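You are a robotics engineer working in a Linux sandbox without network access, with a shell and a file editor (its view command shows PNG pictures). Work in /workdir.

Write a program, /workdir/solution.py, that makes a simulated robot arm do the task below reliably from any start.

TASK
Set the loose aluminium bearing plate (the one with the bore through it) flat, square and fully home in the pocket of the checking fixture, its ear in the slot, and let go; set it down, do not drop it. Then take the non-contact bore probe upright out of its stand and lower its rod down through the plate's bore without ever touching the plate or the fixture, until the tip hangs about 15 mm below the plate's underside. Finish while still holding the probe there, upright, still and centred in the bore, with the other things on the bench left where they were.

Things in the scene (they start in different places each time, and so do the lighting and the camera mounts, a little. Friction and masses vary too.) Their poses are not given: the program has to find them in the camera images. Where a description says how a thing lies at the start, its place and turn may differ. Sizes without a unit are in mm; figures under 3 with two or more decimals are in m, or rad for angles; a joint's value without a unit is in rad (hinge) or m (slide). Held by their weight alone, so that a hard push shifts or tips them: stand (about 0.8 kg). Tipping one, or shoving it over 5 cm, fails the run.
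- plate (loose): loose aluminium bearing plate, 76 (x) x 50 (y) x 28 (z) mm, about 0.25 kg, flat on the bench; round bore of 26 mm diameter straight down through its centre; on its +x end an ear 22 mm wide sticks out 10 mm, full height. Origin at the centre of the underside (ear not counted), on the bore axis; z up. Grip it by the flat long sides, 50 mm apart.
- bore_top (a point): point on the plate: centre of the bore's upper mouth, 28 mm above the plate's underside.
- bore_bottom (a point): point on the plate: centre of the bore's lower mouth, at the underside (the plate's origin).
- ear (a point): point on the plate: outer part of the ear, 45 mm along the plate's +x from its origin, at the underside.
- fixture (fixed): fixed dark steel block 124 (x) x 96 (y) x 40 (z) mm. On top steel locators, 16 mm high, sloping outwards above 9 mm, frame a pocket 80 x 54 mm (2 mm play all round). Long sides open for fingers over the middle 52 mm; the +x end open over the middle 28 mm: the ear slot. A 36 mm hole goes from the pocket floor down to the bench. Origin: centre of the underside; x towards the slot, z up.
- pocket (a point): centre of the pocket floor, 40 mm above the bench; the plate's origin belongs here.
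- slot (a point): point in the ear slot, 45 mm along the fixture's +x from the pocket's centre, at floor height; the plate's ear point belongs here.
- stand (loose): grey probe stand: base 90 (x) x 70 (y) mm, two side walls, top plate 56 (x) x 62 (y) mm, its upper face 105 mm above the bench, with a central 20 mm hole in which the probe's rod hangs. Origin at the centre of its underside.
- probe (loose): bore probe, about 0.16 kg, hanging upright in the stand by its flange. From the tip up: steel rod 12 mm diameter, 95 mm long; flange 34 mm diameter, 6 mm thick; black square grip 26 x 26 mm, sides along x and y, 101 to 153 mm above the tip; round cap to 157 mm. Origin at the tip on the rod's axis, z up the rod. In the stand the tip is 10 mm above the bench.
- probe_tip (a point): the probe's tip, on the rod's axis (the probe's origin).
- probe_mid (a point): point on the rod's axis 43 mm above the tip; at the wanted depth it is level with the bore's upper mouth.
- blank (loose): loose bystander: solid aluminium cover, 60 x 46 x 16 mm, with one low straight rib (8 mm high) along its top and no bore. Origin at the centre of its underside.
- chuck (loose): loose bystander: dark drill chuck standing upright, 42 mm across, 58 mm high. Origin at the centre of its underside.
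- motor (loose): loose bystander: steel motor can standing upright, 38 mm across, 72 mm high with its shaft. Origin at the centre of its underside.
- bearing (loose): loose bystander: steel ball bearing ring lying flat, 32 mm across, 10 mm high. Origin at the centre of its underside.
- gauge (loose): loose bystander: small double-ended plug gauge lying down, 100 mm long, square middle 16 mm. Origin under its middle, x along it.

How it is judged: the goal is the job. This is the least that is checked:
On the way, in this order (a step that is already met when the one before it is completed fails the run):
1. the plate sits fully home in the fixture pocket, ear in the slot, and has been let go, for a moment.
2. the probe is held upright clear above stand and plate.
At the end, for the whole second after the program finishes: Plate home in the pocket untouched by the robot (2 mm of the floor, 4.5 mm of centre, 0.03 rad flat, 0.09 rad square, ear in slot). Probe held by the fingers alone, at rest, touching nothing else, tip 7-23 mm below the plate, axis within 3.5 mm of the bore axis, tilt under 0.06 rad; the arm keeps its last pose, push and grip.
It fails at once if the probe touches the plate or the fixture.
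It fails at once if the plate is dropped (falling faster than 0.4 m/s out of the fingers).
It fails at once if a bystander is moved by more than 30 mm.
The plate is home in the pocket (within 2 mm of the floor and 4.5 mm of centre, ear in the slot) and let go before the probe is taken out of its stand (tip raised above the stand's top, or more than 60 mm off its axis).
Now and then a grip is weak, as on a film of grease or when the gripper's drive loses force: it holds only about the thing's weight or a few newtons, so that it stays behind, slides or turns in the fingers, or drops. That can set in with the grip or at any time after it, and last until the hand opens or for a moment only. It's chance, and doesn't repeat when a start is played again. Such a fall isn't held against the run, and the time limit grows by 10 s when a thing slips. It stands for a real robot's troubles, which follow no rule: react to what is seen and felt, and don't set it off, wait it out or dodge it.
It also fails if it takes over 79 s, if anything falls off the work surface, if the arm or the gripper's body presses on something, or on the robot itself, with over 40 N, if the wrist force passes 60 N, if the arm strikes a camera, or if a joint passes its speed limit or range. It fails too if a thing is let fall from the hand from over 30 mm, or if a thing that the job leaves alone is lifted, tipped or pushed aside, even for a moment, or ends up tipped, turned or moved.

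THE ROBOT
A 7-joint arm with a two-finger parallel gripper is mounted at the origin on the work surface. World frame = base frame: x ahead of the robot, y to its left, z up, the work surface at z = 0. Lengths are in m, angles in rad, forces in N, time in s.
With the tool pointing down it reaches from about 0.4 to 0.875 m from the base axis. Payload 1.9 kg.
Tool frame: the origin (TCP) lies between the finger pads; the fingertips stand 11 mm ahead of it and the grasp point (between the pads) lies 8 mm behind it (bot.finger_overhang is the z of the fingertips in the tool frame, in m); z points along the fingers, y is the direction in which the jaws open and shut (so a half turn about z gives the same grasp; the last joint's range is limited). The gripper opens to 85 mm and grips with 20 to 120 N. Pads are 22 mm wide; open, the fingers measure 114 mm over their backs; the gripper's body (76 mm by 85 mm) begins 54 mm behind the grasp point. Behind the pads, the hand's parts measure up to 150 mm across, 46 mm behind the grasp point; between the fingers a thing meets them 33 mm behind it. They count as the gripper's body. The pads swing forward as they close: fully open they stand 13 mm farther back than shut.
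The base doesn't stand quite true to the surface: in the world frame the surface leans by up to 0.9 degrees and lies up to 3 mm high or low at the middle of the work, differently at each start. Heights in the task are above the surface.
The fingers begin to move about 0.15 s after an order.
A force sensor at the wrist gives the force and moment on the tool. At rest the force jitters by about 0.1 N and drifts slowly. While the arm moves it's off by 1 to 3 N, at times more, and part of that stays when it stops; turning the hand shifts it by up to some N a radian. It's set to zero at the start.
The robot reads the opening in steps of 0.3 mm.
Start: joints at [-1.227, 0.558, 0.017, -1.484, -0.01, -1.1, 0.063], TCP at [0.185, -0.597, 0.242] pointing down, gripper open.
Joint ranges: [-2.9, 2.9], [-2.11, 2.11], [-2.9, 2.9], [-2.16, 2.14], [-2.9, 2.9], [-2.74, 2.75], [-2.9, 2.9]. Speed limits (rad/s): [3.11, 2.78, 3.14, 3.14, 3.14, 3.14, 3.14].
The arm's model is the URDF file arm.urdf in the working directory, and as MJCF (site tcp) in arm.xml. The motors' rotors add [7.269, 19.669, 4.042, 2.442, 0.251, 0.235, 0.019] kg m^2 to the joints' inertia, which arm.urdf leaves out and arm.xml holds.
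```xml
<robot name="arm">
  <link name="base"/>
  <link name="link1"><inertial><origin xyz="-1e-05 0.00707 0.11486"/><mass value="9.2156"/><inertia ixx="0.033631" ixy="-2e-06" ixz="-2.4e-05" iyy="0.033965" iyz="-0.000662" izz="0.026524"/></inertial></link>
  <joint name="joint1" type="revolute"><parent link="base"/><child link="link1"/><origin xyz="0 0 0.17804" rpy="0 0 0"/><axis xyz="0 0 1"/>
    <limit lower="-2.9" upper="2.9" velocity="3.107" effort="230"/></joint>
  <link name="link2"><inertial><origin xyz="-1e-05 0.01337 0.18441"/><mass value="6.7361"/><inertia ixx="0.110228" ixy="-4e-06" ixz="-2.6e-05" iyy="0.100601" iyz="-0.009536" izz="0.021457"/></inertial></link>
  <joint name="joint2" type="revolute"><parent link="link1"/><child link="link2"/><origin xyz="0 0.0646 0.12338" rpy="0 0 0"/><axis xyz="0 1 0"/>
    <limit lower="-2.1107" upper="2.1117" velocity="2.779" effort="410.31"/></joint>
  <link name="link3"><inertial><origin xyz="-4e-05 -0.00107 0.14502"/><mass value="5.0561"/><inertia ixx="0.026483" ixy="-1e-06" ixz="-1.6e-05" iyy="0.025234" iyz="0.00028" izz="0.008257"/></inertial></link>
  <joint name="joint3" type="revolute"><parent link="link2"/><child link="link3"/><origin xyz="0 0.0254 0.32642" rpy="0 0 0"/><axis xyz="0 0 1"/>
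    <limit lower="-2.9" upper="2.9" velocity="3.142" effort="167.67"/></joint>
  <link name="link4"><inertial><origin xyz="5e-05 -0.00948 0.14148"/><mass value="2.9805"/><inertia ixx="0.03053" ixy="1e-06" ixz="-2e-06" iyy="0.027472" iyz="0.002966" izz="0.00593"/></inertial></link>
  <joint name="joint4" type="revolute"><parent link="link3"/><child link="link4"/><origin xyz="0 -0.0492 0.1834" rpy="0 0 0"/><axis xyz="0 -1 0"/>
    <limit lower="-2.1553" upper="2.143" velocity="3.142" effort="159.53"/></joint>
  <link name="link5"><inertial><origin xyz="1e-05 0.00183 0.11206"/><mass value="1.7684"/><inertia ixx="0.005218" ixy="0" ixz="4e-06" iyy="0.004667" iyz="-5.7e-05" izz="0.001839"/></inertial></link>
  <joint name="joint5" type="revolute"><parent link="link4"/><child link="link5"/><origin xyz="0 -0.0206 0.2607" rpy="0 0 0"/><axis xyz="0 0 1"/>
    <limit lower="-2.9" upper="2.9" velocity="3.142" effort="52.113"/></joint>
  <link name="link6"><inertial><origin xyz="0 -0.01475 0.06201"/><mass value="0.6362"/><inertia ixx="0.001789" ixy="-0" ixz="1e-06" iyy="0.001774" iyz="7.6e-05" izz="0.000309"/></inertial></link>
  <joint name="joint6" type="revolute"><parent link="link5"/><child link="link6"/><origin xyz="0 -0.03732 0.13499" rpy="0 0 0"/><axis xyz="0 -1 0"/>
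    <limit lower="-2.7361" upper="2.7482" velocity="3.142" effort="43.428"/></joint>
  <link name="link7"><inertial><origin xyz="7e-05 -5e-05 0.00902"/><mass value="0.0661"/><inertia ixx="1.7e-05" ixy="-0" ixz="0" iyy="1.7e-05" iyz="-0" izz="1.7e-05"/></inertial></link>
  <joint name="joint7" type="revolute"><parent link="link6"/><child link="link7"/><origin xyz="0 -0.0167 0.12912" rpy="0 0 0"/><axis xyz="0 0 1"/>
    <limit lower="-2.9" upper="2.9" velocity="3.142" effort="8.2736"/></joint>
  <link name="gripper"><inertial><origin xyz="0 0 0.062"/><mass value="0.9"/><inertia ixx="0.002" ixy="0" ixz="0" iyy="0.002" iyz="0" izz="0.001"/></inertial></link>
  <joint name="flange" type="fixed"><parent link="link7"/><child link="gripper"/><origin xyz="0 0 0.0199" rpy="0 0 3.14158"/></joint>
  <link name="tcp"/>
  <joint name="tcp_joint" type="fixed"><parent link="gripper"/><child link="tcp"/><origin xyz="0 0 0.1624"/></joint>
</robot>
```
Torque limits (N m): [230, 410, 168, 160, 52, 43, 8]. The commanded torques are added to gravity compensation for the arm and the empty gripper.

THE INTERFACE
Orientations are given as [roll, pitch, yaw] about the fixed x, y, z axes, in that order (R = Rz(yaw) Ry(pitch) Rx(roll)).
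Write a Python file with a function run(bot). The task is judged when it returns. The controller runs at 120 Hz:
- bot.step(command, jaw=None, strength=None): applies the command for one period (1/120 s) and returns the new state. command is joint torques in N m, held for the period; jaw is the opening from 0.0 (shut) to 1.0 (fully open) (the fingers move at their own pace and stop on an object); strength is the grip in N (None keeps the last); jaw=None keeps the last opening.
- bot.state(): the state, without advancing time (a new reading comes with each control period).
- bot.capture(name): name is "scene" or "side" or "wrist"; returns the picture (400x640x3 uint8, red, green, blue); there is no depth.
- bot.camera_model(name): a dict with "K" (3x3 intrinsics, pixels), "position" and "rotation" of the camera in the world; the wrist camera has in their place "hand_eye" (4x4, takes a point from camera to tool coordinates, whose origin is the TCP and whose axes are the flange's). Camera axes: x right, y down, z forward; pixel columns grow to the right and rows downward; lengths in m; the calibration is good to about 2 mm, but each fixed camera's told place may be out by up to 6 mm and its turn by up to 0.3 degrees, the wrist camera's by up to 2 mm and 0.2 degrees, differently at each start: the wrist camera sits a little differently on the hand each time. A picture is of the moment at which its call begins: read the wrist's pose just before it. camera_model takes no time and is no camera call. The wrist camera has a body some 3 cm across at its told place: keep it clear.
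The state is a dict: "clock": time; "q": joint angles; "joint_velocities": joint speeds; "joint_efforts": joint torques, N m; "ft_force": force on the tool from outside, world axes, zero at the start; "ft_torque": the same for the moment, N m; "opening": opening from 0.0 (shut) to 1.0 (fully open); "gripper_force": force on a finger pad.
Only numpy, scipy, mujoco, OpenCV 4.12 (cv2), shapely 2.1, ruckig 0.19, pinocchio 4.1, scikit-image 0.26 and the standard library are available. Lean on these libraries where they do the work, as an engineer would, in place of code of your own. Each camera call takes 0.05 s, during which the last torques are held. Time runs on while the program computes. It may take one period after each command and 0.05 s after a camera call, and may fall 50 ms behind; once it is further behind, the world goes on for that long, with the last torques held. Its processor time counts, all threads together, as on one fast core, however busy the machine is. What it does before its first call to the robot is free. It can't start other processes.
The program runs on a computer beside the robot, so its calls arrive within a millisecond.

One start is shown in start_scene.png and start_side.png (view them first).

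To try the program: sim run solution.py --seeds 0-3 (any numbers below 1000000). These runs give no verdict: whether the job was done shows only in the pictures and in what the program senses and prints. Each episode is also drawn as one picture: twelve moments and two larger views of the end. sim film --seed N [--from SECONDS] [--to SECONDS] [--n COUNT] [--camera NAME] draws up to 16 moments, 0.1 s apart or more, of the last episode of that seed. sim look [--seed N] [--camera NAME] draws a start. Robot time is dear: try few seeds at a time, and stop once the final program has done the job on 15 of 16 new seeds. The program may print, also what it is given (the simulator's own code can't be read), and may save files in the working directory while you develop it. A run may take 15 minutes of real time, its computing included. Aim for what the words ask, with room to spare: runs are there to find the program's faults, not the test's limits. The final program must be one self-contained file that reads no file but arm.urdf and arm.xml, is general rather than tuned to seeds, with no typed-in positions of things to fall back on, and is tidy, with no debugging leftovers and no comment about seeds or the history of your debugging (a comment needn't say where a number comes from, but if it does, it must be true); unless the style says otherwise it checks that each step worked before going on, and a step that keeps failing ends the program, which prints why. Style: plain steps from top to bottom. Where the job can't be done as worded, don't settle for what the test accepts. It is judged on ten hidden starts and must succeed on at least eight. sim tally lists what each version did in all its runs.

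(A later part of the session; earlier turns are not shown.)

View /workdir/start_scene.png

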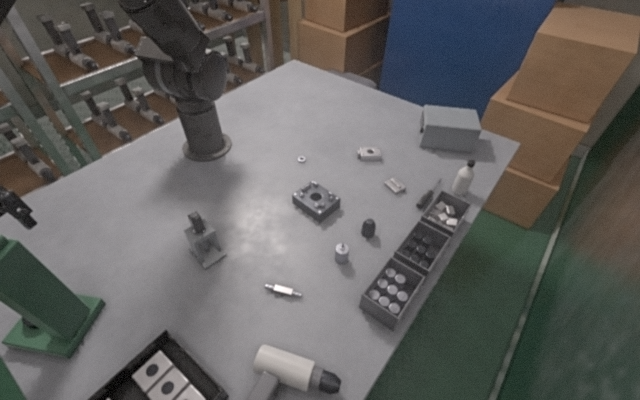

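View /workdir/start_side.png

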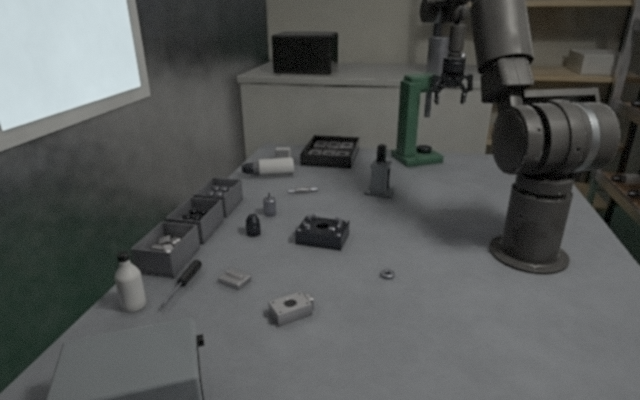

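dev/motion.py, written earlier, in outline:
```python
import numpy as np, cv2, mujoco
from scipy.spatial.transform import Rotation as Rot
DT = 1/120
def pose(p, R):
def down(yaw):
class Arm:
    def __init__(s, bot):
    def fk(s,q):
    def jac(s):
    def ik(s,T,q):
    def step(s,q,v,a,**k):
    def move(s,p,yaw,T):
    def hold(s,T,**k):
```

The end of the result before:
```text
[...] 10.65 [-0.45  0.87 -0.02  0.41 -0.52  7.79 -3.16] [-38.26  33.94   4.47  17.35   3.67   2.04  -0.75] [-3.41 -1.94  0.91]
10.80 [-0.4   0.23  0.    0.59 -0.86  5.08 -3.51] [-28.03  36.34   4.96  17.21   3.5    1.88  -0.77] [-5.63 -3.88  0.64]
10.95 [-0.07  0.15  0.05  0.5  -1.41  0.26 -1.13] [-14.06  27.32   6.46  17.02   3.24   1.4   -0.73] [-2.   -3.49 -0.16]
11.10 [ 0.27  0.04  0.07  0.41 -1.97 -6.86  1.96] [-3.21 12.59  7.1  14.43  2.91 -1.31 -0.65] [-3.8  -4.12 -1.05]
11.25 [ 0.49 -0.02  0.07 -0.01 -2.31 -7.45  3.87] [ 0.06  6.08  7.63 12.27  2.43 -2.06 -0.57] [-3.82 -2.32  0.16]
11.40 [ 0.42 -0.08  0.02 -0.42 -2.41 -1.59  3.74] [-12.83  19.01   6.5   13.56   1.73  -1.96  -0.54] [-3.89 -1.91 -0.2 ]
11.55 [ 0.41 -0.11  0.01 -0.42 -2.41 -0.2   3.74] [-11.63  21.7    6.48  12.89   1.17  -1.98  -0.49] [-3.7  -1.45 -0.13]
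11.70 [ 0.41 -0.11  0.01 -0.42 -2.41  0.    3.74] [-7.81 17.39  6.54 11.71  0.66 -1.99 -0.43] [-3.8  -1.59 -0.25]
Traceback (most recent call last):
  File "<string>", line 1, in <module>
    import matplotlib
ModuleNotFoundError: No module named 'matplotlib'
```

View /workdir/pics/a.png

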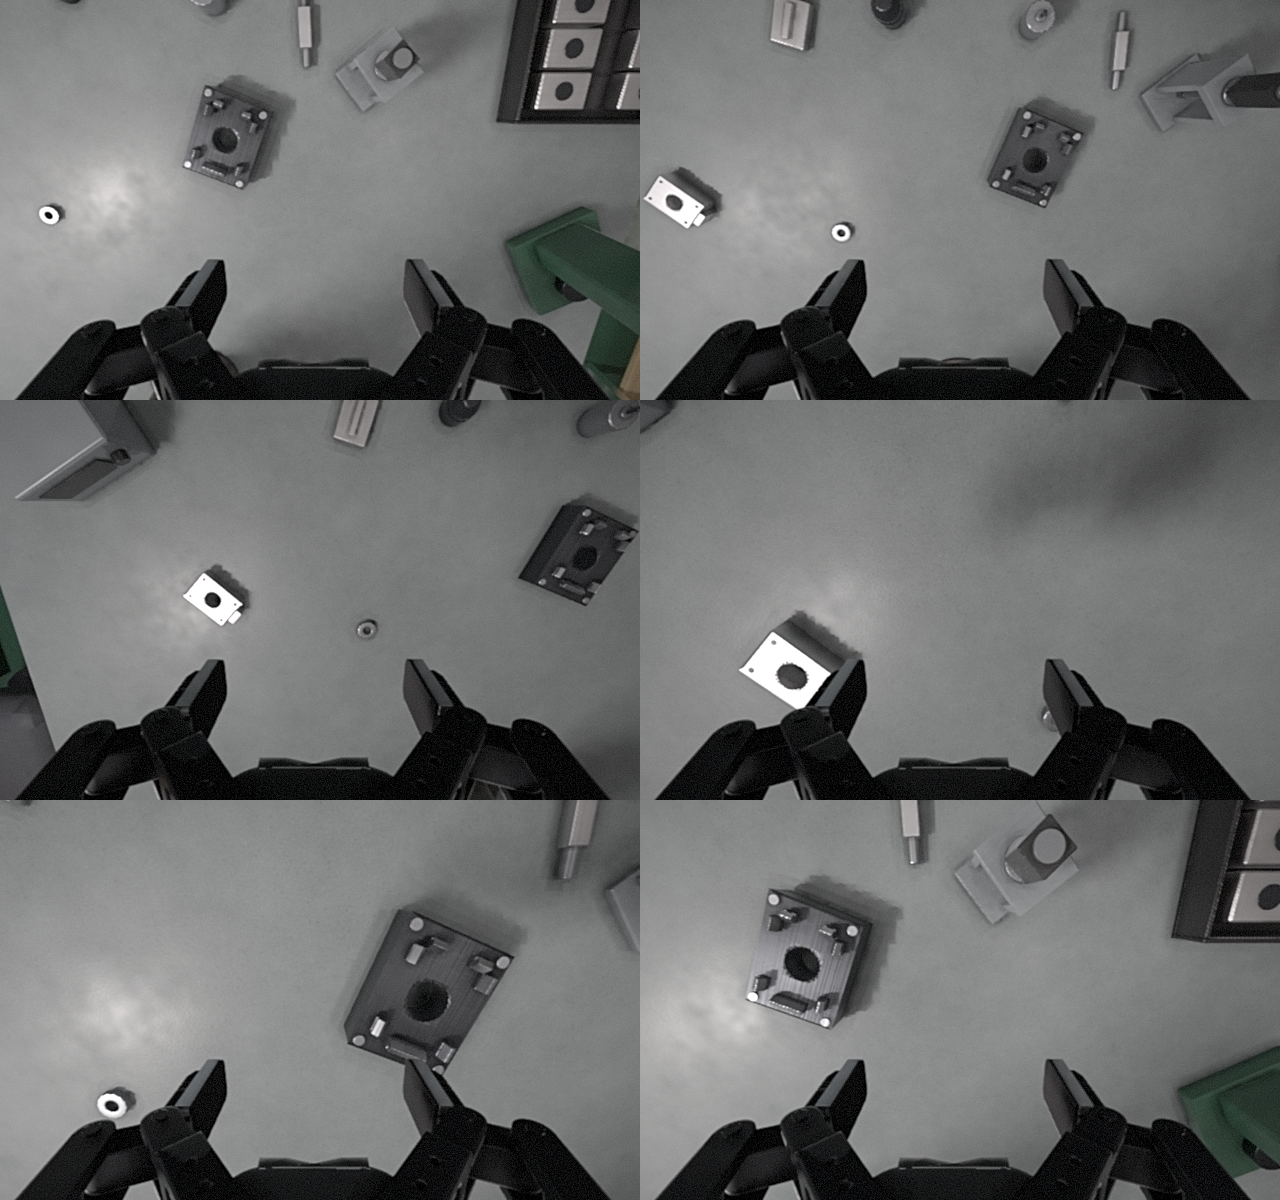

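```bash
cd /workdir; cat > dev/fr.py <<'E'
import sys,pickle,numpy as np,cv2,mujoco
np.set_printoptions(precision=2,suppress=True,linewidth=200)
V,L=pickle.load(open(sys.argv[1],'rb'))
m=mujoco.MjModel.from_xml_path('arm.xml');d=mujoco.MjData(m);m.opt.gravity[:]=0
from scipy.signal import savgol_filter
v=L[:,29:36];a=savgol_filter(v,9,2,deriv=1,delta=1/120,axis=0);tau=L[:,36:43];R=[]
for q,vv,aa in zip(L[:,22:29],v,a):
    d.qpos[:]=q;d.qvel[:]=vv;d.qacc[:]=aa;mujoco.mj_inverse(m,d);R.append(d.qfrc_inverse.copy())
R=tau-np.array(R)
for j in range(7):
    k=np.abs(v[:,j])>.02
    if k.sum()<10: print(j,'few');continue
    A=np.c_[np.sign(v[k,j]),v[k,j],np.ones(k.sum()),a[k,j]];x=np.linalg.lstsq(A,R[k,j],rcond=None)[0];print(j,x,np.std(A@x-R[k,j]),k.sum())
print(np.unique(np.round(np.diff(L[:,0])*120,1),return_counts=True))
print(np.std(np.diff(L[-10:,22:29],axis=0),axis=0)*1e3,np.std(L[-10:,29:36],axis=0)*1e3)
def z(i,x,y,s):
    c=V[i]['im'][y:y+s,x:x+s,::-1]; c=(255*(c/255.)**.7).astype('u1'); return cv2.resize(c,(600,600),interpolation=cv2.INTER_CUBIC)
cv2.imwrite('pics/a.png',np.vstack([np.hstack([z(6,330,90,200),z(7,90,80,160)]),np.hstack([z(7,300,0,150),z(3,490,10,150)])]))
E
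python dev/fr.py data/s_*.pkl
```

View /workdir/pics/a.png

```text
0 [14.07 13.89 -0.03  0.02] 0.5911625653749889 937
1 [21.06 23.79 -0.04  0.12] 1.5158622049481607 876
2 few
3 [13.89  9.24 -0.02  0.06] 0.32666261104069944 791
4 [ 4.45 -2.95 -0.01  0.06] 0.07673172118963699 48
5 [1.99 0.88 0.   0.01] 0.033186132898181446 678
6 [ 0.56  0.28 -0.    0.  ] 0.00710913504500011 757
(array([ 1.,  7., 13.]), array([1345,    5,    1]))
[0. 0. 0. 0. 0. 0. 0.] [0.91 0.92 0.47 1.08 0.64 0.72 0.75]
```

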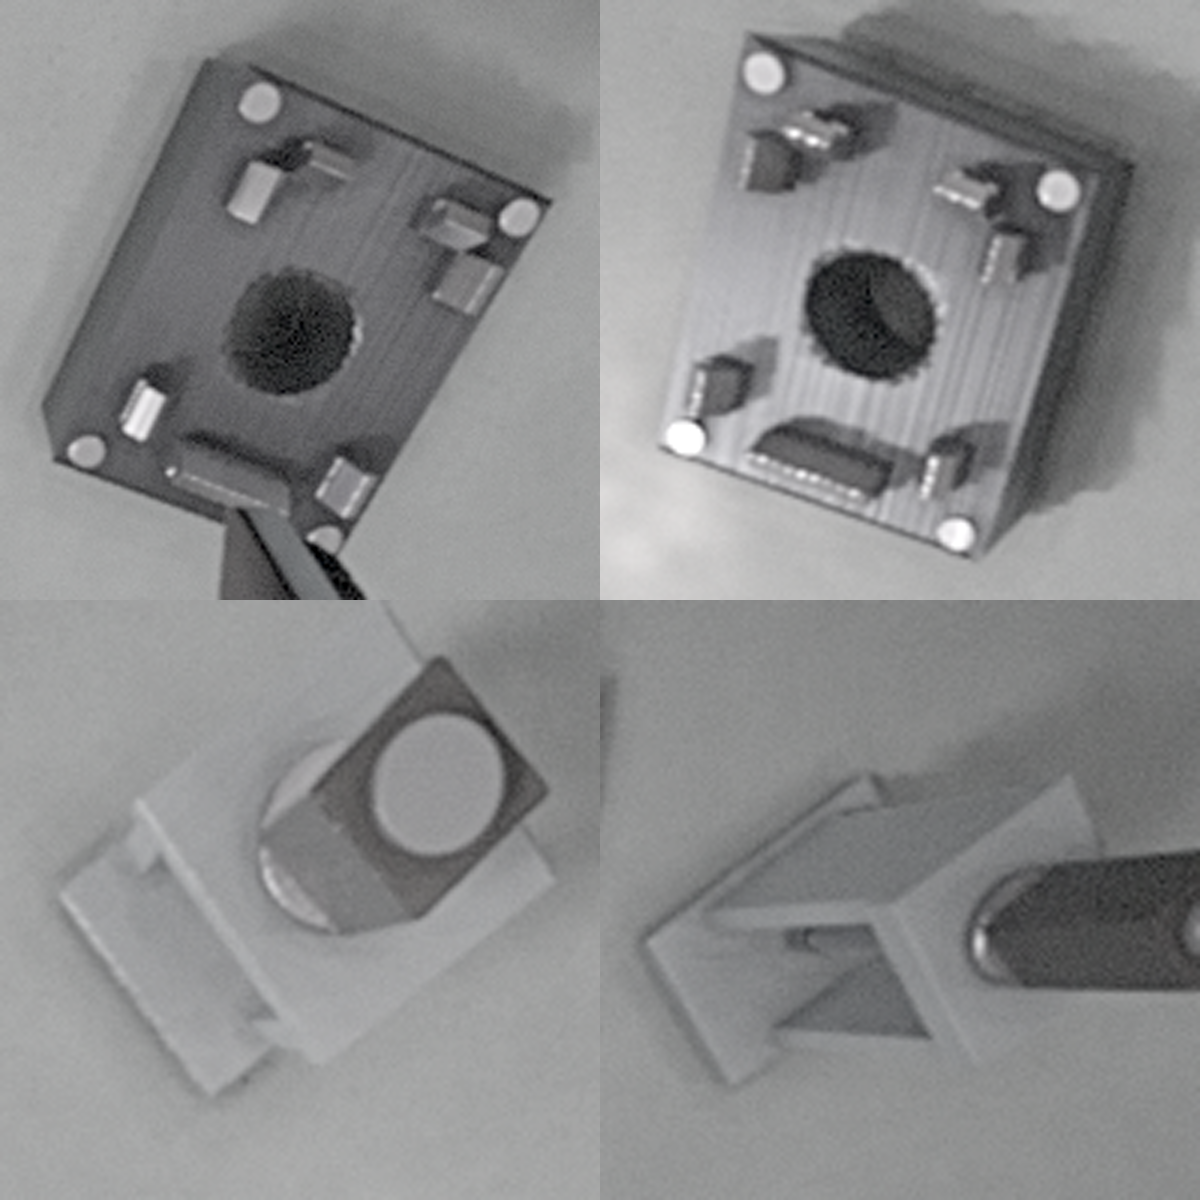

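```bash
cd /workdir; cat > dev/rect.py <<'E'
import sys,pickle,glob,numpy as np,cv2
sys.path.insert(0,'dev'); from motion import *
np.set_printoptions(precision=3,suppress=True,linewidth=200)
V,L=pickle.load(open(glob.glob('data/s_*')[0],'rb'))
def back(v,u,z):
    C=v['T']@v['cam']['hand_eye']; r=C[:3,:3]@np.linalg.solve(v['cam']['K'],[*u,1]); return C[:3,3]+r*(z-C[2,3])/r[2]
def rect(v,c,yaw,half,n=600):
    C=np.linalg.inv(v['T']@v['cam']['hand_eye'])@pose(c,Rot.from_euler('z',yaw).as_matrix())
    s=2*half/n; H=v['cam']['K']@C[:3,[0,1,3]]@np.array([[s,0,-half],[0,-s,half],[0,0,1]])
    o=cv2.warpPerspective(v['im'][...,::-1],H,(n,n),flags=cv2.INTER_CUBIC|cv2.WARP_INVERSE_MAP)
    o=(255*(o/255.)**.7).astype('u1')
    for k in np.arange(-.07,.071,.01):
        for l in np.arange(-.07,.071,.01): cv2.circle(o,(int(round((k+half)/s)),int(round((l+half)/s))),1,(0,0,255),-1)
    return o
print([back(V[i],u,.04) for i,u in [(6,(427,201)),(7,(162,163)),(2,(226,140)),(3,(395,160)),(4,(585,159))]])
print([back(V[i],u,.028) for i,u in [(3,(35,202)),(4,(212,200)),(5,(152,277))]])
print([back(V[i],u,.167) for i,u in [(7,(409,46)),(2,(402,57))]])
def ang(v,a,b,z): d=back(v,b,z)-back(v,a,z); return np.arctan2(d[1],d[0])
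o=[rect(V[6],back(V[6],(427,201),.04),ang(V[6],(358,240),(416,124),.04),.075),rect(V[7],back(V[7],(162,163),.04),ang(V[6],(358,240),(416,124),.04),.075),
 rect(V[5],back(V[5],(152,277),.028),ang(V[4],(186,195),(226,624-400),.028),.06),rect(V[7],back(V[7],(409,46),.167),ang(V[7],(410,14),(437,47),.163),.03)]
cv2.imwrite('pics/a.png',np.vstack([np.hstack(o[:2]),np.hstack(o[2:])]))
class B:
    def state(s): return {'q':np.array([0,.558,0,-1.484,0,-1.1,0])}
a=Arm(B())
for p in [(.42,0,.03),(.6,0,.05),(.75,0,.05),(.6,0,.3),(.58,0,.4)]:
  for q3 in [0,.3,.6]:
    q=a.q.copy();q[2]=q3;print(p,a.ik(pose(p,down(0)),q))
E
python dev/rect.py; for s in 4 5 6 7 8 9 10 11 12; do sim look --seed $s >/dev/null; done; python -c "
import cv2,numpy as np
I=[cv2.imread('pics/look_%d.png'%i)[80:380,130:530] for i in range(7,16)]
cv2.imwrite('pics/b.png',np.vstack([np.hstack(I[i:i+3]) for i in (0,3,6)]))"
```

View /workdir/pics/a.png

View /workdir/pics/b.png

```text
[array([ 0.497, -0.118,  0.04 ]), array([ 0.497, -0.116,  0.04 ]), array([ 0.496, -0.118,  0.04 ]), array([ 0.497, -0.117,  0.04 ]), array([ 0.496, -0.118,  0.04 ])]
[array([0.429, 0.45 , 0.028]), array([0.429, 0.448, 0.028]), array([0.428, 0.448, 0.028])]
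[array([ 0.59 , -0.334,  0.167]), array([ 0.591, -0.333,  0.167])]
(0.42, 0, 0.03) [ 0.081  0.617  0.    -2.207  0.    -0.318  0.081]
(0.42, 0, 0.03) [-0.168  0.571  0.3   -2.333 -0.565 -0.303  0.631]
(0.42, 0, 0.03) [-0.424  0.574  0.6   -2.421 -0.955 -0.385  1.016]
(0.6, 0, 0.05) [ 0.056  0.762  0.    -1.705  0.    -0.675  0.056]
(0.6, 0, 0.05) [-0.149  0.718  0.3   -1.802 -0.319 -0.669  0.333]
(0.6, 0, 0.05) [-0.363  0.719  0.6   -1.89  -0.6   -0.719  0.587]
(0.75, 0, 0.05) [ 0.045  0.979  0.    -1.194 -0.    -0.968  0.045]
(0.75, 0, 0.05) [-0.114  0.934  0.3   -1.289 -0.294 -0.961  0.24 ]
(0.75, 0, 0.05) [-0.285  0.931  0.6   -1.38  -0.567 -1.004  0.432]
(0.6, 0, 0.3) [ 0.056  0.47   0.    -1.475 -0.    -1.197  0.056]
(0.6, 0, 0.3) [-0.149  0.422  0.3   -1.548 -0.131 -1.191  0.175]
(0.6, 0, 0.3) [-0.362  0.401  0.6   -1.617 -0.239 -1.198  0.288]
(0.58, 0, 0.4) [ 0.058  0.379  0.    -1.354 -0.    -1.409  0.058]
(0.58, 0, 0.4) [-0.151  0.33   0.3   -1.422 -0.097 -1.404  0.15 ]
(0.58, 0, 0.4) [-0.372  0.301  0.6   -1.487 -0.171 -1.405  0.235]
```

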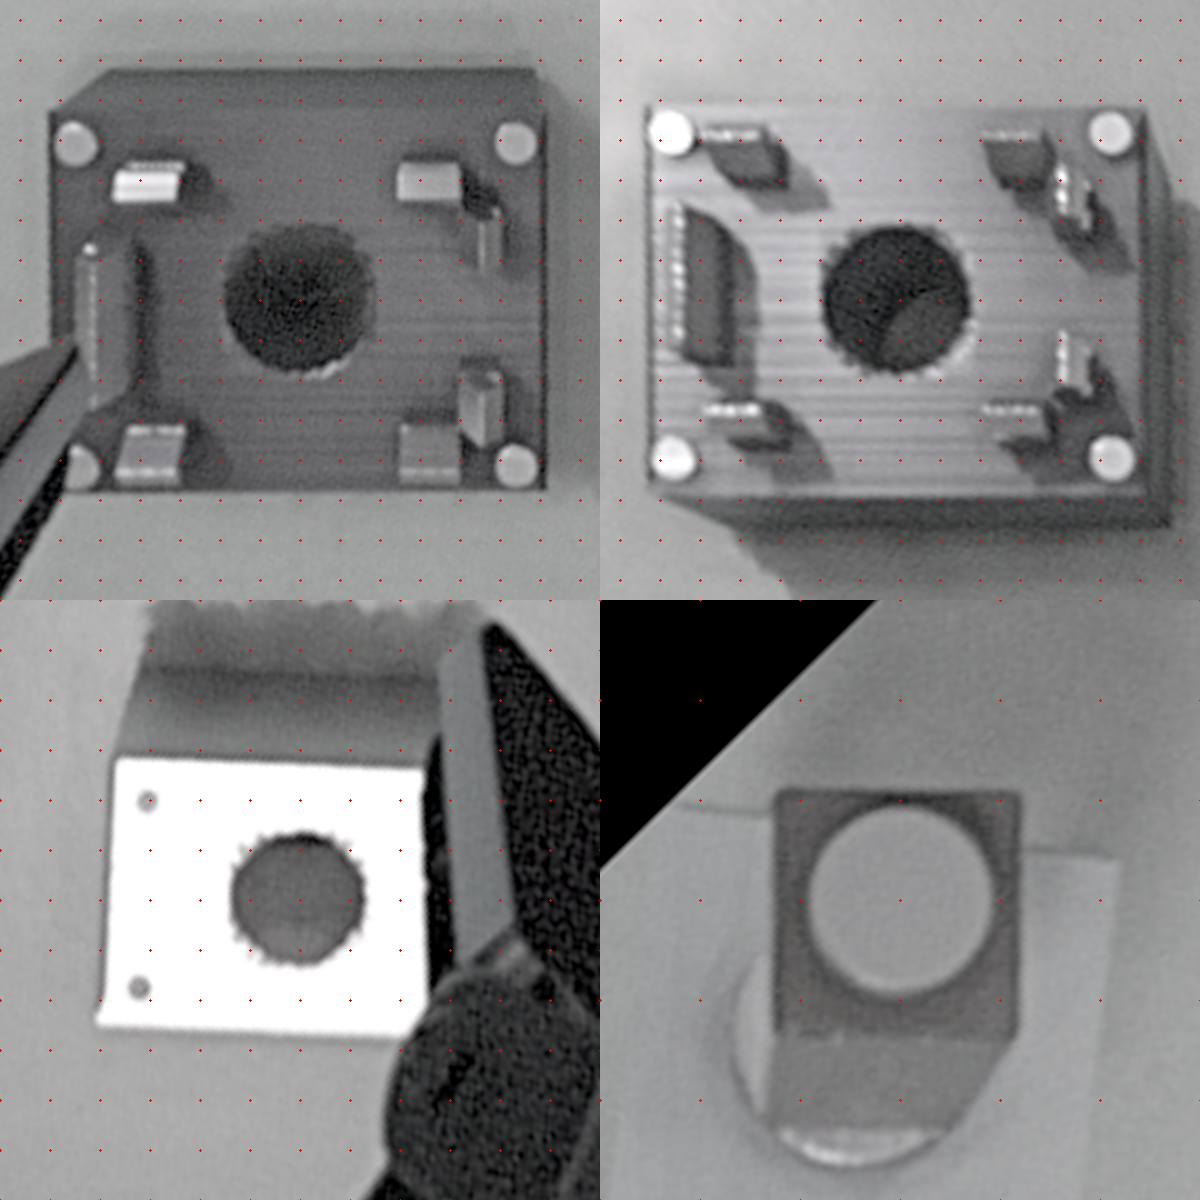

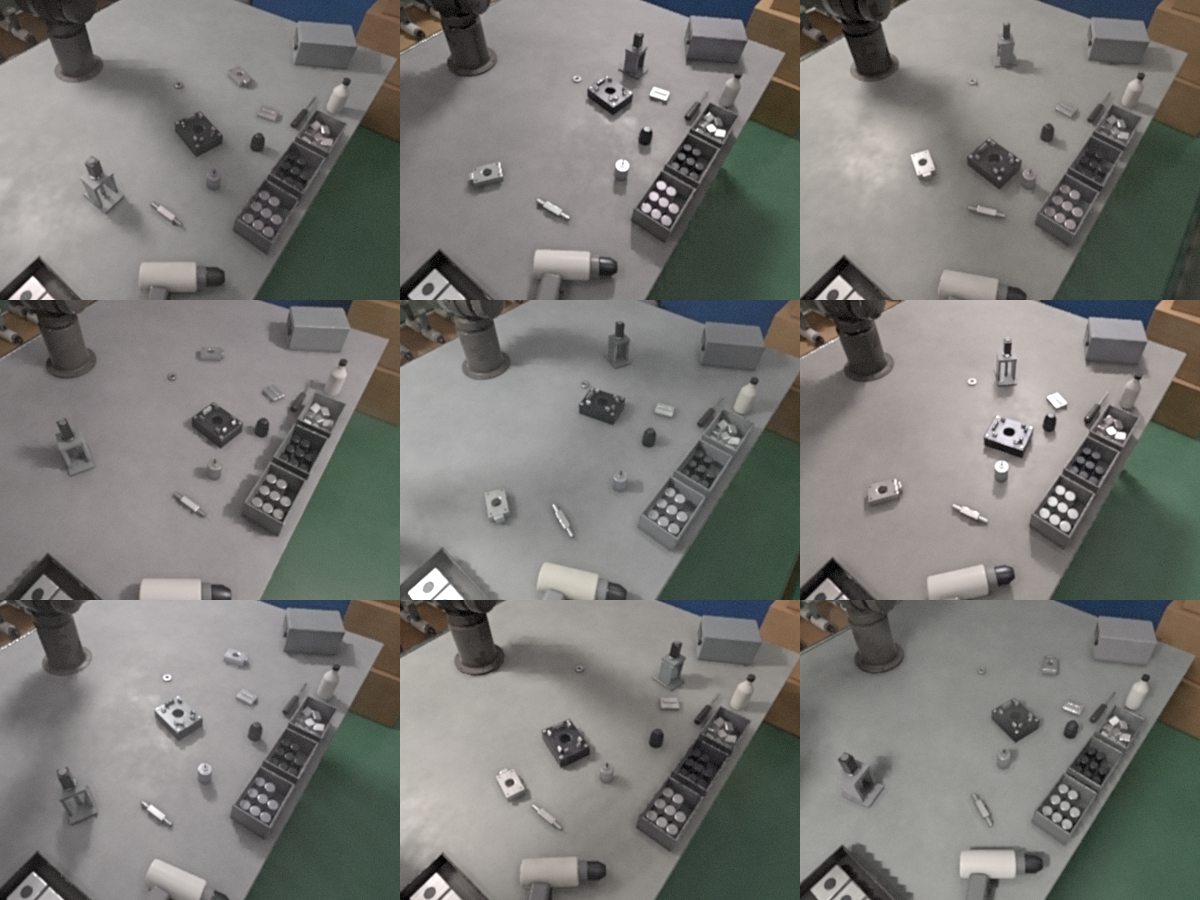

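```bash
cd /workdir; cat > dev/core.py <<'E'
"""Seat the bearing plate in the checking fixture, then hold the bore probe in its bore.

Every pose comes from the wrist camera, by fitting the known edges of a thing to the pictures.
Units are m, rad, N and s; a pose is a 4x4 matrix.
"""
from dataclasses import dataclass

import cv2
import mujoco
import numpy as np
import ruckig
from scipy.interpolate import CubicSpline
from scipy.spatial.transform import Rotation

cv2.setNumThreads(1)

DT = 1 / 120
FULL_OPENING = 0.085
PLATE_WIDTH, PLATE_HEIGHT = 0.050, 0.028
FIXTURE_HEIGHT, LOCATOR_HEIGHT = 0.040, 0.016
PROBE_WIDTH, PROBE_LENGTH, TIP_IN_STAND = 0.026, 0.157, 0.010


class Failure(Exception):
    """A step that cannot be completed; the message says why."""


# ---------------------------------------------------------------- poses

def pose(position=(0, 0, 0), turn=(0, 0, 0)):
    """Pose from a position and a rotation vector."""
    T = np.eye(4)
    T[:3, :3] = cv2.Rodrigues(np.array(turn, float))[0]
    T[:3, 3] = position
    return T


def upright(position, yaw):
    return pose(position, (0, 0, yaw))


def pointing_down(position, yaw):
    return upright(position, yaw) @ np.diag([1.0, -1.0, -1.0, 1.0])


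def raised(T, height):
    return pose((0, 0, height)) @ T


def at_height(T, z):
    return raised(T, z - T[2, 3])


def apply(T, points):
    return points @ T[:3, :3].T + T[:3, 3]


def wrap(angle):
    return (angle + np.pi) % (2 * np.pi) - np.pi


def yaw_of(T):
    return np.arctan2(T[1, 0], T[0, 0])


def bearing_of(T):
    return np.arctan2(T[1, 3], T[0, 3])


def tilt_of(T):
    return np.arccos(np.clip(T[2, 2], -1, 1))


def wrist_twist(T):
    """About the angle that the last joint needs for this tool pose."""
    return wrap(bearing_of(T) - yaw_of(T))


inv = np.linalg.inv


# ---------------------------------------------------------------- arm

class Arm:
    """Straight-line tool moves by computed torque with friction feed-forward."""

    DRY_FRICTION = np.array([14.0, 21.0, 7.0, 14.0, 4.3, 2.0, 0.56])
    VISCOUS_FRICTION = np.array([14.0, 24.0, 8.0, 9.0, 1.0, 0.9, 0.28])
    MAX_TORQUE = 0.9 * np.array([230, 410, 168, 160, 52, 43, 8])
    BANDWIDTH = np.array([35, 35, 35, 40, 50, 50, 50])
    JOINT_SPEED, JOINT_ACCELERATION = 2.2, 7.0

    def __init__(self, bot):
        self.model = mujoco.MjModel.from_xml_path("arm.xml")
        self.model.opt.gravity[:] = 0
        self.model.opt.disableflags |= mujoco.mjtDisableBit.mjDSBL_CONSTRAINT
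        self.data = mujoco.MjData(self.model)
        self.bot = bot
        self.state = bot.state()
        self.q_goal = self.state["q"].copy()
        self.integral = np.zeros(7)
        self.yaw = yaw_of(self.tool())

    def forward(self, q):
        self.data.qpos[:] = q
        mujoco.mj_kinematics(self.model, self.data)
        T = pose(self.data.site_xpos[0])
        T[:3, :3] = self.data.site_xmat[0].reshape(3, 3)
        return T

    def tool(self):
        return self.forward(self.state["q"])

    def gap(self):
        return self.state["opening"] * FULL_OPENING

    def inverse(self, T, q):
        """Joint angles near q for a tool pose; the elbow swings only to spare a joint's range."""
        low, high = self.model.jnt_range.T
        jacobian, elbow = np.zeros((6, 7)), np.eye(7)[2:3]
        for _ in range(40):
            now = self.forward(q)
            error = np.r_[T[:3, 3] - now[:3, 3], cv2.Rodrigues(T[:3, :3] @ now[:3, :3].T)[0].ravel()]
            mujoco.mj_comPos(self.model, self.data)
            mujoco.mj_jacSite(self.model, self.data, jacobian[:3], jacobian[3:], 0)
            excess = q - np.clip(q, low + 0.15, high - 0.15)
            rows = np.vstack([1e3 * jacobian, elbow, 6 * np.diag(excess != 0)])
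            step = np.linalg.lstsq(rows, np.r_[1e3 * error, -q[2], -6 * excess], rcond=None)[0]
            q = q + step * min(1, 0.3 / max(np.abs(step).max(), 1e-9))
            if np.abs(step).max() < 1e-4:
                break
        if np.abs(error).max() > 1e-3 or np.any(q < low + 0.02) or np.any(q > high - 0.02):
            raise Failure(f"the tool cannot reach {T[:3, 3].round(3)}")
        return q

    def track(self, q, speed=np.zeros(7), acceleration=np.zeros(7), **grip):
        """One control period."""
        error, w = q - self.state["q"], self.BANDWIDTH
        self.integral = np.clip(self.integral + error * DT, -1e-3, 1e-3)
        self.data.qpos[:], self.data.qvel[:] = self.state["q"], speed
        self.data.qacc[:] = (acceleration + 1.5 * w * (speed - self.state["joint_velocities"])
                             + w ** 2 * error + 0.15 * w ** 3 * self.integral)
        mujoco.mj_inverse(self.model, self.data)
        friction = 0.8 * self.DRY_FRICTION * np.tanh((speed + 10 * error) / 0.008)
        torque = self.data.qfrc_inverse + friction + self.VISCOUS_FRICTION * speed
        self.q_goal = q
        self.state = self.bot.step(np.clip(torque, -self.MAX_TORQUE, self.MAX_TORQUE), **grip)

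    def hold(self, seconds, **grip):
        for _ in range(round(seconds / DT)):
            self.track(self.q_goal, **grip)

    def rest(self):
        """Settle, then leave the arm to its joint friction, so it stands still while we compute."""
        self.hold(0.1)
        self.integral[:] = 0
        self.state = self.bot.step(np.zeros(7))

    def path(self, goal):
        """Joint angles along the straight line to a tool pose, as a spline over 0..1."""
        start = self.forward(self.q_goal)
        yaw = self.yaw + wrap(yaw_of(goal) - self.yaw)
        if abs(yaw - bearing_of(goal)) > np.pi + 0.06:
            yaw = bearing_of(goal) - wrist_twist(goal)
        leans = [cv2.Rodrigues((T @ inv(pointing_down((0, 0, 0), yaw_of(T))))[:3, :3])[0].ravel()
                 for T in (start, goal)]
        ends = np.r_[start[:3, 3], leans[0], self.yaw], np.r_[goal[:3, 3], leans[1], yaw]
        length = np.linalg.norm(goal[:3, 3] - start[:3, 3])
        count = int(3 + length / 0.06 + abs(yaw - self.yaw) / 0.4)
        knots = [self.q_goal]
        for x in np.linspace(*ends, count)[1:]:
            knots.append(self.inverse(pose(x[:3], x[3:6]) @ pointing_down((0, 0, 0), x[6]), knots[-1]))
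        return CubicSpline(np.linspace(0, 1, count), knots), length

    def move(self, goal, speed=0.6, acceleration=2.0, max_force=None):
        """Go to a tool pose. Returns True if it stopped short on feeling max_force."""
        path, length = self.path(goal)
        length = max(length, 1e-4)
        turn = max(np.abs(path(np.linspace(0, 1, 30), 1)).max(), 1e-3)
        request, timing = ruckig.InputParameter(1), ruckig.Trajectory(1)
        request.target_position = [1.0]
        request.max_velocity = [min(speed / length, self.JOINT_SPEED / turn)]
        request.max_acceleration = [min(acceleration / length, self.JOINT_ACCELERATION / turn)]
        request.max_jerk = [10 * request.max_acceleration[0]]
        ruckig.Ruckig(1).calculate(request, timing)
        times = np.minimum(np.arange(DT, timing.duration + DT, DT), timing.duration)
        s, ds, dds = np.array([timing.at_time(t) for t in times]).transpose(1, 0, 2)
        slope, bend = path(s[:, 0], 1), path(s[:, 0], 2)
        self.state = self.bot.state()
        free_force, felt = self.state["ft_force"].copy(), np.zeros(3)
        for sample in zip(path(s[:, 0]), slope * ds, slope * dds + bend * ds ** 2):
            self.track(*sample)
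            self.yaw += wrap(yaw_of(self.tool()) - self.yaw)
            felt += 0.5 * (self.state["ft_force"] - free_force - felt)
            if max_force is not None and np.linalg.norm(felt) > max_force:
                self.q_goal, self.integral = self.state["q"].copy(), np.zeros(7)
                return True
        return False

    def set_jaw(self, gap, strength=None):
        """Order an opening and wait until the fingers have stopped."""
        self.hold(0.25, jaw=gap / FULL_OPENING, strength=strength)
        for _ in range(25):
            before = self.gap()
            self.hold(0.08)
            if abs(self.gap() - before) < 0.0004:
                break


# ---------------------------------------------------------------- edge models
# A model takes the camera's position in the thing's own frame and returns the edges seen from
# there, one row per sample: the point and the direction of the edge.

def segment(a, b, spacing=0.003):
    a, b = np.array(a), np.array(b)
    length = np.linalg.norm(b - a)
    count = max(2, round(length / spacing))
    points = a + np.linspace(0.12, 0.88, count)[:, None] * (b - a)
    return np.c_[points, np.tile((b - a) / length, (count, 1))]


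def circle(radius, z, count=32):
    a = np.arange(count) * 2 * np.pi / count
    return np.c_[radius * np.cos(a), radius * np.sin(a), np.full(count, z), -np.sin(a), np.cos(a), 0 * a]


def outline(corners, z, spacing=0.003):
    """Edges of a level polygon whose corners run anticlockwise."""
    return np.vstack([segment((*a, z), (*b, z), spacing) for a, b in zip(corners, corners[1:] + corners[:1])])


def rectangle(x, y):
    return [(-x / 2, -y / 2), (x / 2, -y / 2), (x / 2, y / 2), (-x / 2, y / 2)]


def facing(edges, eye):
    """Those edges of an anticlockwise outline whose side wall is seen."""
    sight = eye - edges[:, :3]
    return edges[sight[:, 0] * edges[:, 4] - sight[:, 1] * edges[:, 3] > 0.08 * np.abs(sight[:, 2])]


PLATE_CORNERS = [(-0.038, -0.025), (0.038, -0.025), (0.038, -0.011), (0.048, -0.011),
                 (0.048, 0.011), (0.038, 0.011), (0.038, 0.025), (-0.038, 0.025)]
PLATE_TOP = np.vstack([outline(PLATE_CORNERS, PLATE_HEIGHT), circle(0.013, PLATE_HEIGHT)])
PLATE_FOOT = outline(PLATE_CORNERS, 0, 0.006)
FIXTURE_TOP = np.vstack([outline(rectangle(0.124, 0.096), FIXTURE_HEIGHT, 0.004), circle(0.018, FIXTURE_HEIGHT)])
FIXTURE_FOOT = outline(rectangle(0.124, 0.096), 0, 0.008)
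GRIP_CORNERS = rectangle(PROBE_WIDTH, PROBE_WIDTH)
CAP_RADIUS = 0.010
PROBE_TOP = np.vstack([outline(GRIP_CORNERS, 0.153, 0.002), circle(CAP_RADIUS, PROBE_LENGTH)])


def plate_edges(eye):
    return np.vstack([PLATE_TOP, facing(PLATE_FOOT, eye)])


def fixture_edges(eye):
    return np.vstack([FIXTURE_TOP, facing(FIXTURE_FOOT, eye)])


def probe_edges(eye):
    """The probe above its flange: top of the grip, cap, and the grip's outer upright edges."""
    uprights = [segment((x, y, 0.103), (x, y, 0.151), 0.005) for x, y in GRIP_CORNERS
                if (np.sign(x) * (eye[0] - x) > 0) != (np.sign(y) * (eye[1] - y) > 0)]
    return np.vstack([PROBE_TOP, *uprights])


# ---------------------------------------------------------------- vision

@dataclass
class View:
    grey: np.ndarray
    tool: np.ndarray


class Camera:
    """The wrist camera: takes pictures and fits edge models to them."""

    def __init__(self, arm):
        model = arm.bot.camera_model("wrist")
        self.arm, self.K = arm, np.array(model["K"])
        self.told_mount = np.array(model["hand_eye"])
        self.mount = self.told_mount.copy()
        fingertip = apply(inv(self.mount), np.array([[0.013, 0, 0]]))
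        self.finger_row = self.pixels(fingertip)[0, 1]

    def look(self):
        self.arm.rest()
        tool = self.arm.tool()
        picture = self.arm.bot.capture("wrist")
        grey = cv2.cvtColor(picture, cv2.COLOR_RGB2GRAY).astype(np.float32)
        return View(cv2.GaussianBlur(grey, (0, 0), 0.7), tool)

    def pixels(self, points):
        return points[..., :2] / points[..., 2:] * self.K[0, 0] + self.K[:2, 2]

    def in_sight(self, pixels, held=False):
        """Inside the picture and, unless the thing is held, clear of the fingers."""
        u, v = pixels[..., 0], pixels[..., 1]
        return (u > 4) & (u < 635) & (v > 4) & (v < (395 if held else self.finger_row))

    def project(self, view, T, edges):
        """Edge samples in the camera's frame, in pixels, and their normals in the picture."""
        to_camera = inv(view.tool @ self.mount) @ T
        points = apply(to_camera, edges[:, :3])
        pixels = self.pixels(points)
        along = self.pixels(points + 1e-4 * edges[:, 3:] @ to_camera[:3, :3].T) - pixels
        along /= np.linalg.norm(along, axis=1, keepdims=True)
        return points, pixels, np.c_[-along[:, 1], along[:, 0]]

    @staticmethod
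    def profile(view, pixels, normals, offsets):
        """Brightness slope across each edge sample, at the given offsets in pixels."""
        at = pixels[:, None] + offsets[:, None] * normals[:, None]
        ahead, behind = (cv2.remap(view.grey, (at + side * normals[:, None]).astype(np.float32), None,
                                   cv2.INTER_LINEAR, borderMode=cv2.BORDER_REPLICATE) for side in (0.6, -0.6))
        return ahead - behind

    def match(self, view, T, model, reach, held=False):
        """For each edge sample in sight: point, normal, pixels to the picture's edge, and its clarity."""
        edges = model((inv(T) @ view.tool @ self.mount)[:3, 3])
        points, pixels, normals = self.project(view, T, edges)
        seen = self.in_sight(pixels, held) & (points[:, 2] > 0.03)
        if seen.sum() < 0.5 * len(seen):
            return None
        offsets = np.arange(-reach - 0.5, reach + 0.6, 0.5)
        slope = np.abs(self.profile(view, pixels[seen], normals[seen], offsets))
        left, middle, right = slope[:, :-2], slope[:, 1:-1], slope[:, 2:]
        peaks = middle * ((middle >= left) & (middle > right))
        best = np.arange(len(slope)), np.argmax(peaks * np.exp(-(offsets[1:-1] / reach) ** 2), axis=1)
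        curve = np.minimum(left[best] - 2 * middle[best] + right[best], -1e-6)
        shift = offsets[1:-1][best[1]] + 0.5 * np.clip(0.5 * (left[best] - right[best]) / curve, -0.5, 0.5)
        return points[seen], normals[seen], shift, peaks[best] ** 2 / (peaks[best] ** 2 + 16)

    def fit(self, things, spread, reaches=(5, 3, 2, 2), held=False, calibrate=False):
        """Refine the poses of things, each given as (model, pose, views).

        spread is the uncertainty of the given poses, along and about each thing's own axes.
        With calibrate, the camera's place on the hand is refined along with them.
        """
        poses = [T for _, T, _ in things]
        prior = 1 / np.r_[np.tile(spread, len(things)), [0.0015] * 3, [0.002] * 3]
        prior[-6:] *= 1 if calibrate else 1e4
        moved = np.zeros(len(prior))
        for reach in reaches:
            rows, shifts, weights = [np.zeros((0, len(prior)))], [[]], [[]]
            for i, (model, _, views) in enumerate(things):
                for view in views:
                    found = self.match(view, poses[i], model, reach, held)
                    if found is None:
                        continue
                    points, normals, shift, clarity = found
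                    pull = np.c_[normals, -np.sum(normals * points[:, :2], axis=1) / points[:, 2]]
                    pull *= self.K[0, 0] / points[:, 2:]
                    to_thing = inv(poses[i]) @ view.tool @ self.mount
                    own_pull = pull @ to_thing[:3, :3].T
                    row = np.zeros((len(shift), len(prior)))
                    row[:, 6 * i:6 * i + 6] = np.c_[own_pull, np.cross(apply(to_thing, points), own_pull)]
                    row[:, -6:] = -np.c_[pull, np.cross(points, pull)]
                    rows.append(row), shifts.append(shift), weights.append(clarity)
            rows, shifts, weights = map(np.concatenate, (rows, shifts, weights))
            step = np.zeros(len(prior))
            for scale in np.linspace(reach, 0.25 * reach, 5):
                weighted = rows.T * weights / (1 + ((shifts - rows @ step) / scale) ** 2)
                step = np.linalg.solve(weighted @ rows + np.diag(prior ** 2), weighted @ shifts - prior ** 2 * moved)
            moved += step
            poses = [T @ pose(*change.reshape(2, 3)) for T, change in zip(poses, step.reshape(-1, 6))]
            if calibrate:
                self.mount = self.mount @ pose(*step[-6:].reshape(2, 3))
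        return poses

    def support(self, model, T, views, held=False):
        """For each view that shows the thing, the share of its edges found where they should be."""
        matches = [self.match(view, T, model, 2, held) for view in views]
        return [np.mean(clarity * np.exp(-shift ** 2 / 2)) for _, _, shift, clarity in filter(None, matches)]

    def round_spots(self, view, radius, z, bright, count=4):
        """Places within the arm's reach where the view shows a level disc at height z."""
        cell, half = 0.002, 0.36
        eye = view.tool @ self.mount
        corner = eye[:2, 3] - half
        to_camera = inv(eye) @ pose((*corner, z))
        warp = self.K @ to_camera[:3, [0, 1, 3]] @ np.diag([cell, cell, 1])
        size, flags = (round(2 * half / cell),) * 2, cv2.INTER_LINEAR | cv2.WARP_INVERSE_MAP
        flat = cv2.warpPerspective(view.grey[:int(self.finger_row)], warp, size, flags=flags,
                                   borderMode=cv2.BORDER_REPLICATE)
        gx, gy = cv2.Sobel(flat, -1, 1, 0), cv2.Sobel(flat, -1, 0, 1)
        norm = np.sqrt(gx ** 2 + gy ** 2 + 25 ** 2)
        span = np.arange(-round(radius / cell) - 2, round(radius / cell) + 3)
        x, y = np.meshgrid(span, span)
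        ring = np.exp(-(np.hypot(x, y) - radius / cell) ** 2)
        ring /= ring.sum() * np.maximum(np.hypot(x, y), 1) * (-1 if bright else 1)
        score = cv2.filter2D(gx / norm, -1, ring * x) + cv2.filter2D(gy / norm, -1, ring * y)
        row, column = np.nonzero((score == cv2.dilate(score, np.ones((9, 9)))) & (score > 0.35))
        spots = (corner + cell * np.c_[column, row])[np.argsort(-score[row, column])]
        distance = np.linalg.norm(spots, axis=1)
        return spots[(distance > 0.35) & (distance < 0.875)][:count]

    def best_yaw(self, view, edges, position):
        """The turn about the vertical at which the edges suit the view best, and how well."""
        yaws = np.arange(0, 2 * np.pi, 0.09)
        turns = Rotation.from_euler("z", yaws[:, None]).as_matrix()
        turned = np.einsum("yij,nkj->ynki", turns, edges.reshape(-1, 2, 3)).reshape(-1, 6)
        _, pixels, normals = self.project(view, pose(position), turned)
        slope = np.abs(self.profile(view, pixels, normals, np.array([-0.7, 0.7]))).max(axis=1)
        score = (self.in_sight(pixels) * slope ** 2 / (slope ** 2 + 36)).reshape(len(yaws), -1).mean(axis=1)
        return score.max(), yaws[score.argmax()]
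E
cat > dev/collect.py <<'E'
import pickle,time
class Rec:
    def __init__(s,bot): s.b=bot; s.log=[]; s.ims=[]; s.finger_overhang=bot.finger_overhang
    def state(s): return s.b.state()
    def camera_model(s,n): return s.b.camera_model(n)
    def capture(s,n):
        st=s.b.state(); im=s.b.capture(n); s.ims.append((st,im)); return im
    def step(s,t,**k):
        st=s.b.step(t,**k); s.log.append(np.r_[st['clock'],st['q'],st['joint_velocities'],t,st['ft_force'],st['ft_torque'],st['opening'],st['gripper_force'],s.arm.q_goal if hasattr(s,'arm') else np.zeros(7)]); return st
    def save(s,tag):
        f='data/%s_%d.pkl'%(tag,time.time()*1000); pickle.dump((s.b.camera_model('wrist'),s.ims,np.array(s.log)),open(f,'wb')); print(f)
E
cat > dev/body2.py <<'E'
def run(bot):
    bot=Rec(bot); arm=bot.arm=Arm(bot); cam=Camera(arm)
    T=arm.tool(); arm.move(pointing_down((*(0.85*T[:2,3]),0.42),yaw_of(T)))
    for b in (-0.6,-0.2,0.2,0.6):
        arm.move(pointing_down((0.58*np.cos(b),0.58*np.sin(b),0.42),b)); cam.look()
    bot.save('v')
E
cat dev/core.py dev/collect.py dev/body2.py > dev/t2.py; sim run dev/t2.py --seeds 1-8
```

```text
seed 1: ran (6.08 s)
  peaks (forces smoothed over 0.04 s; joint_speed as a share of its limit): {'wrist_N': 1.96, 'joint_speed': 0.37}
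  printed:
    data/v_1799217603507.pkl
seed 2: ran (6.08 s)
  peaks (forces smoothed over 0.04 s; joint_speed as a share of its limit): {'wrist_N': 1.96, 'joint_speed': 0.37}
  printed:
    data/v_1799217603529.pkl
seed 3: ran (6.08 s)
  peaks (forces smoothed over 0.04 s; joint_speed as a share of its limit): {'wrist_N': 1.99, 'joint_speed': 0.37}
  printed:
    data/v_1799217603086.pkl
seed 4: ran (6.08 s)
  peaks (forces smoothed over 0.04 s; joint_speed as a share of its limit): {'wrist_N': 1.99, 'joint_speed': 0.37}
  printed:
    data/v_1799217603522.pkl
seed 5: ran (6.08 s)
  peaks (forces smoothed over 0.04 s; joint_speed as a share of its limit): {'wrist_N': 1.98, 'joint_speed': 0.37}
  printed:
    data/v_1799217610579.pkl
seed 6: ran (6.08 s)
  peaks (forces smoothed over 0.04 s; joint_speed as a share of its limit): {'wrist_N': 1.97, 'joint_speed': 0.37}
  printed:
    data/v_1799217611396.pkl
seed 7: ran (6.08 s)
  peaks (forces smoothed over 0.04 s; joint_speed as a share of its limit): {'wrist_N': 1.98, 'joint_speed': 0.37}
  printed:
    data/v_1799217611522.pkl
seed 8: ran (6.08 s)
  peaks (forces smoothed over 0.04 s; joint_speed as a share of its limit): {'wrist_N': 1.98, 'joint_speed': 0.37}
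  printed:
    data/v_1799217611797.pkl
seed 1 drawn, picture: /workdir/pics/film_10_1.png
seed 2 drawn, picture: /workdir/pics/film_10_2.png
seed 3 drawn, picture: /workdir/pics/film_10_3.png
seed 4 drawn, picture: /workdir/pics/film_10_4.png
seed 5 drawn, picture: /workdir/pics/film_10_5.png
seed 6 drawn, picture: /workdir/pics/film_10_6.png
seed 7 drawn, picture: /workdir/pics/film_10_7.png
seed 8 drawn, picture: /workdir/pics/film_10_8.png
8 run
```

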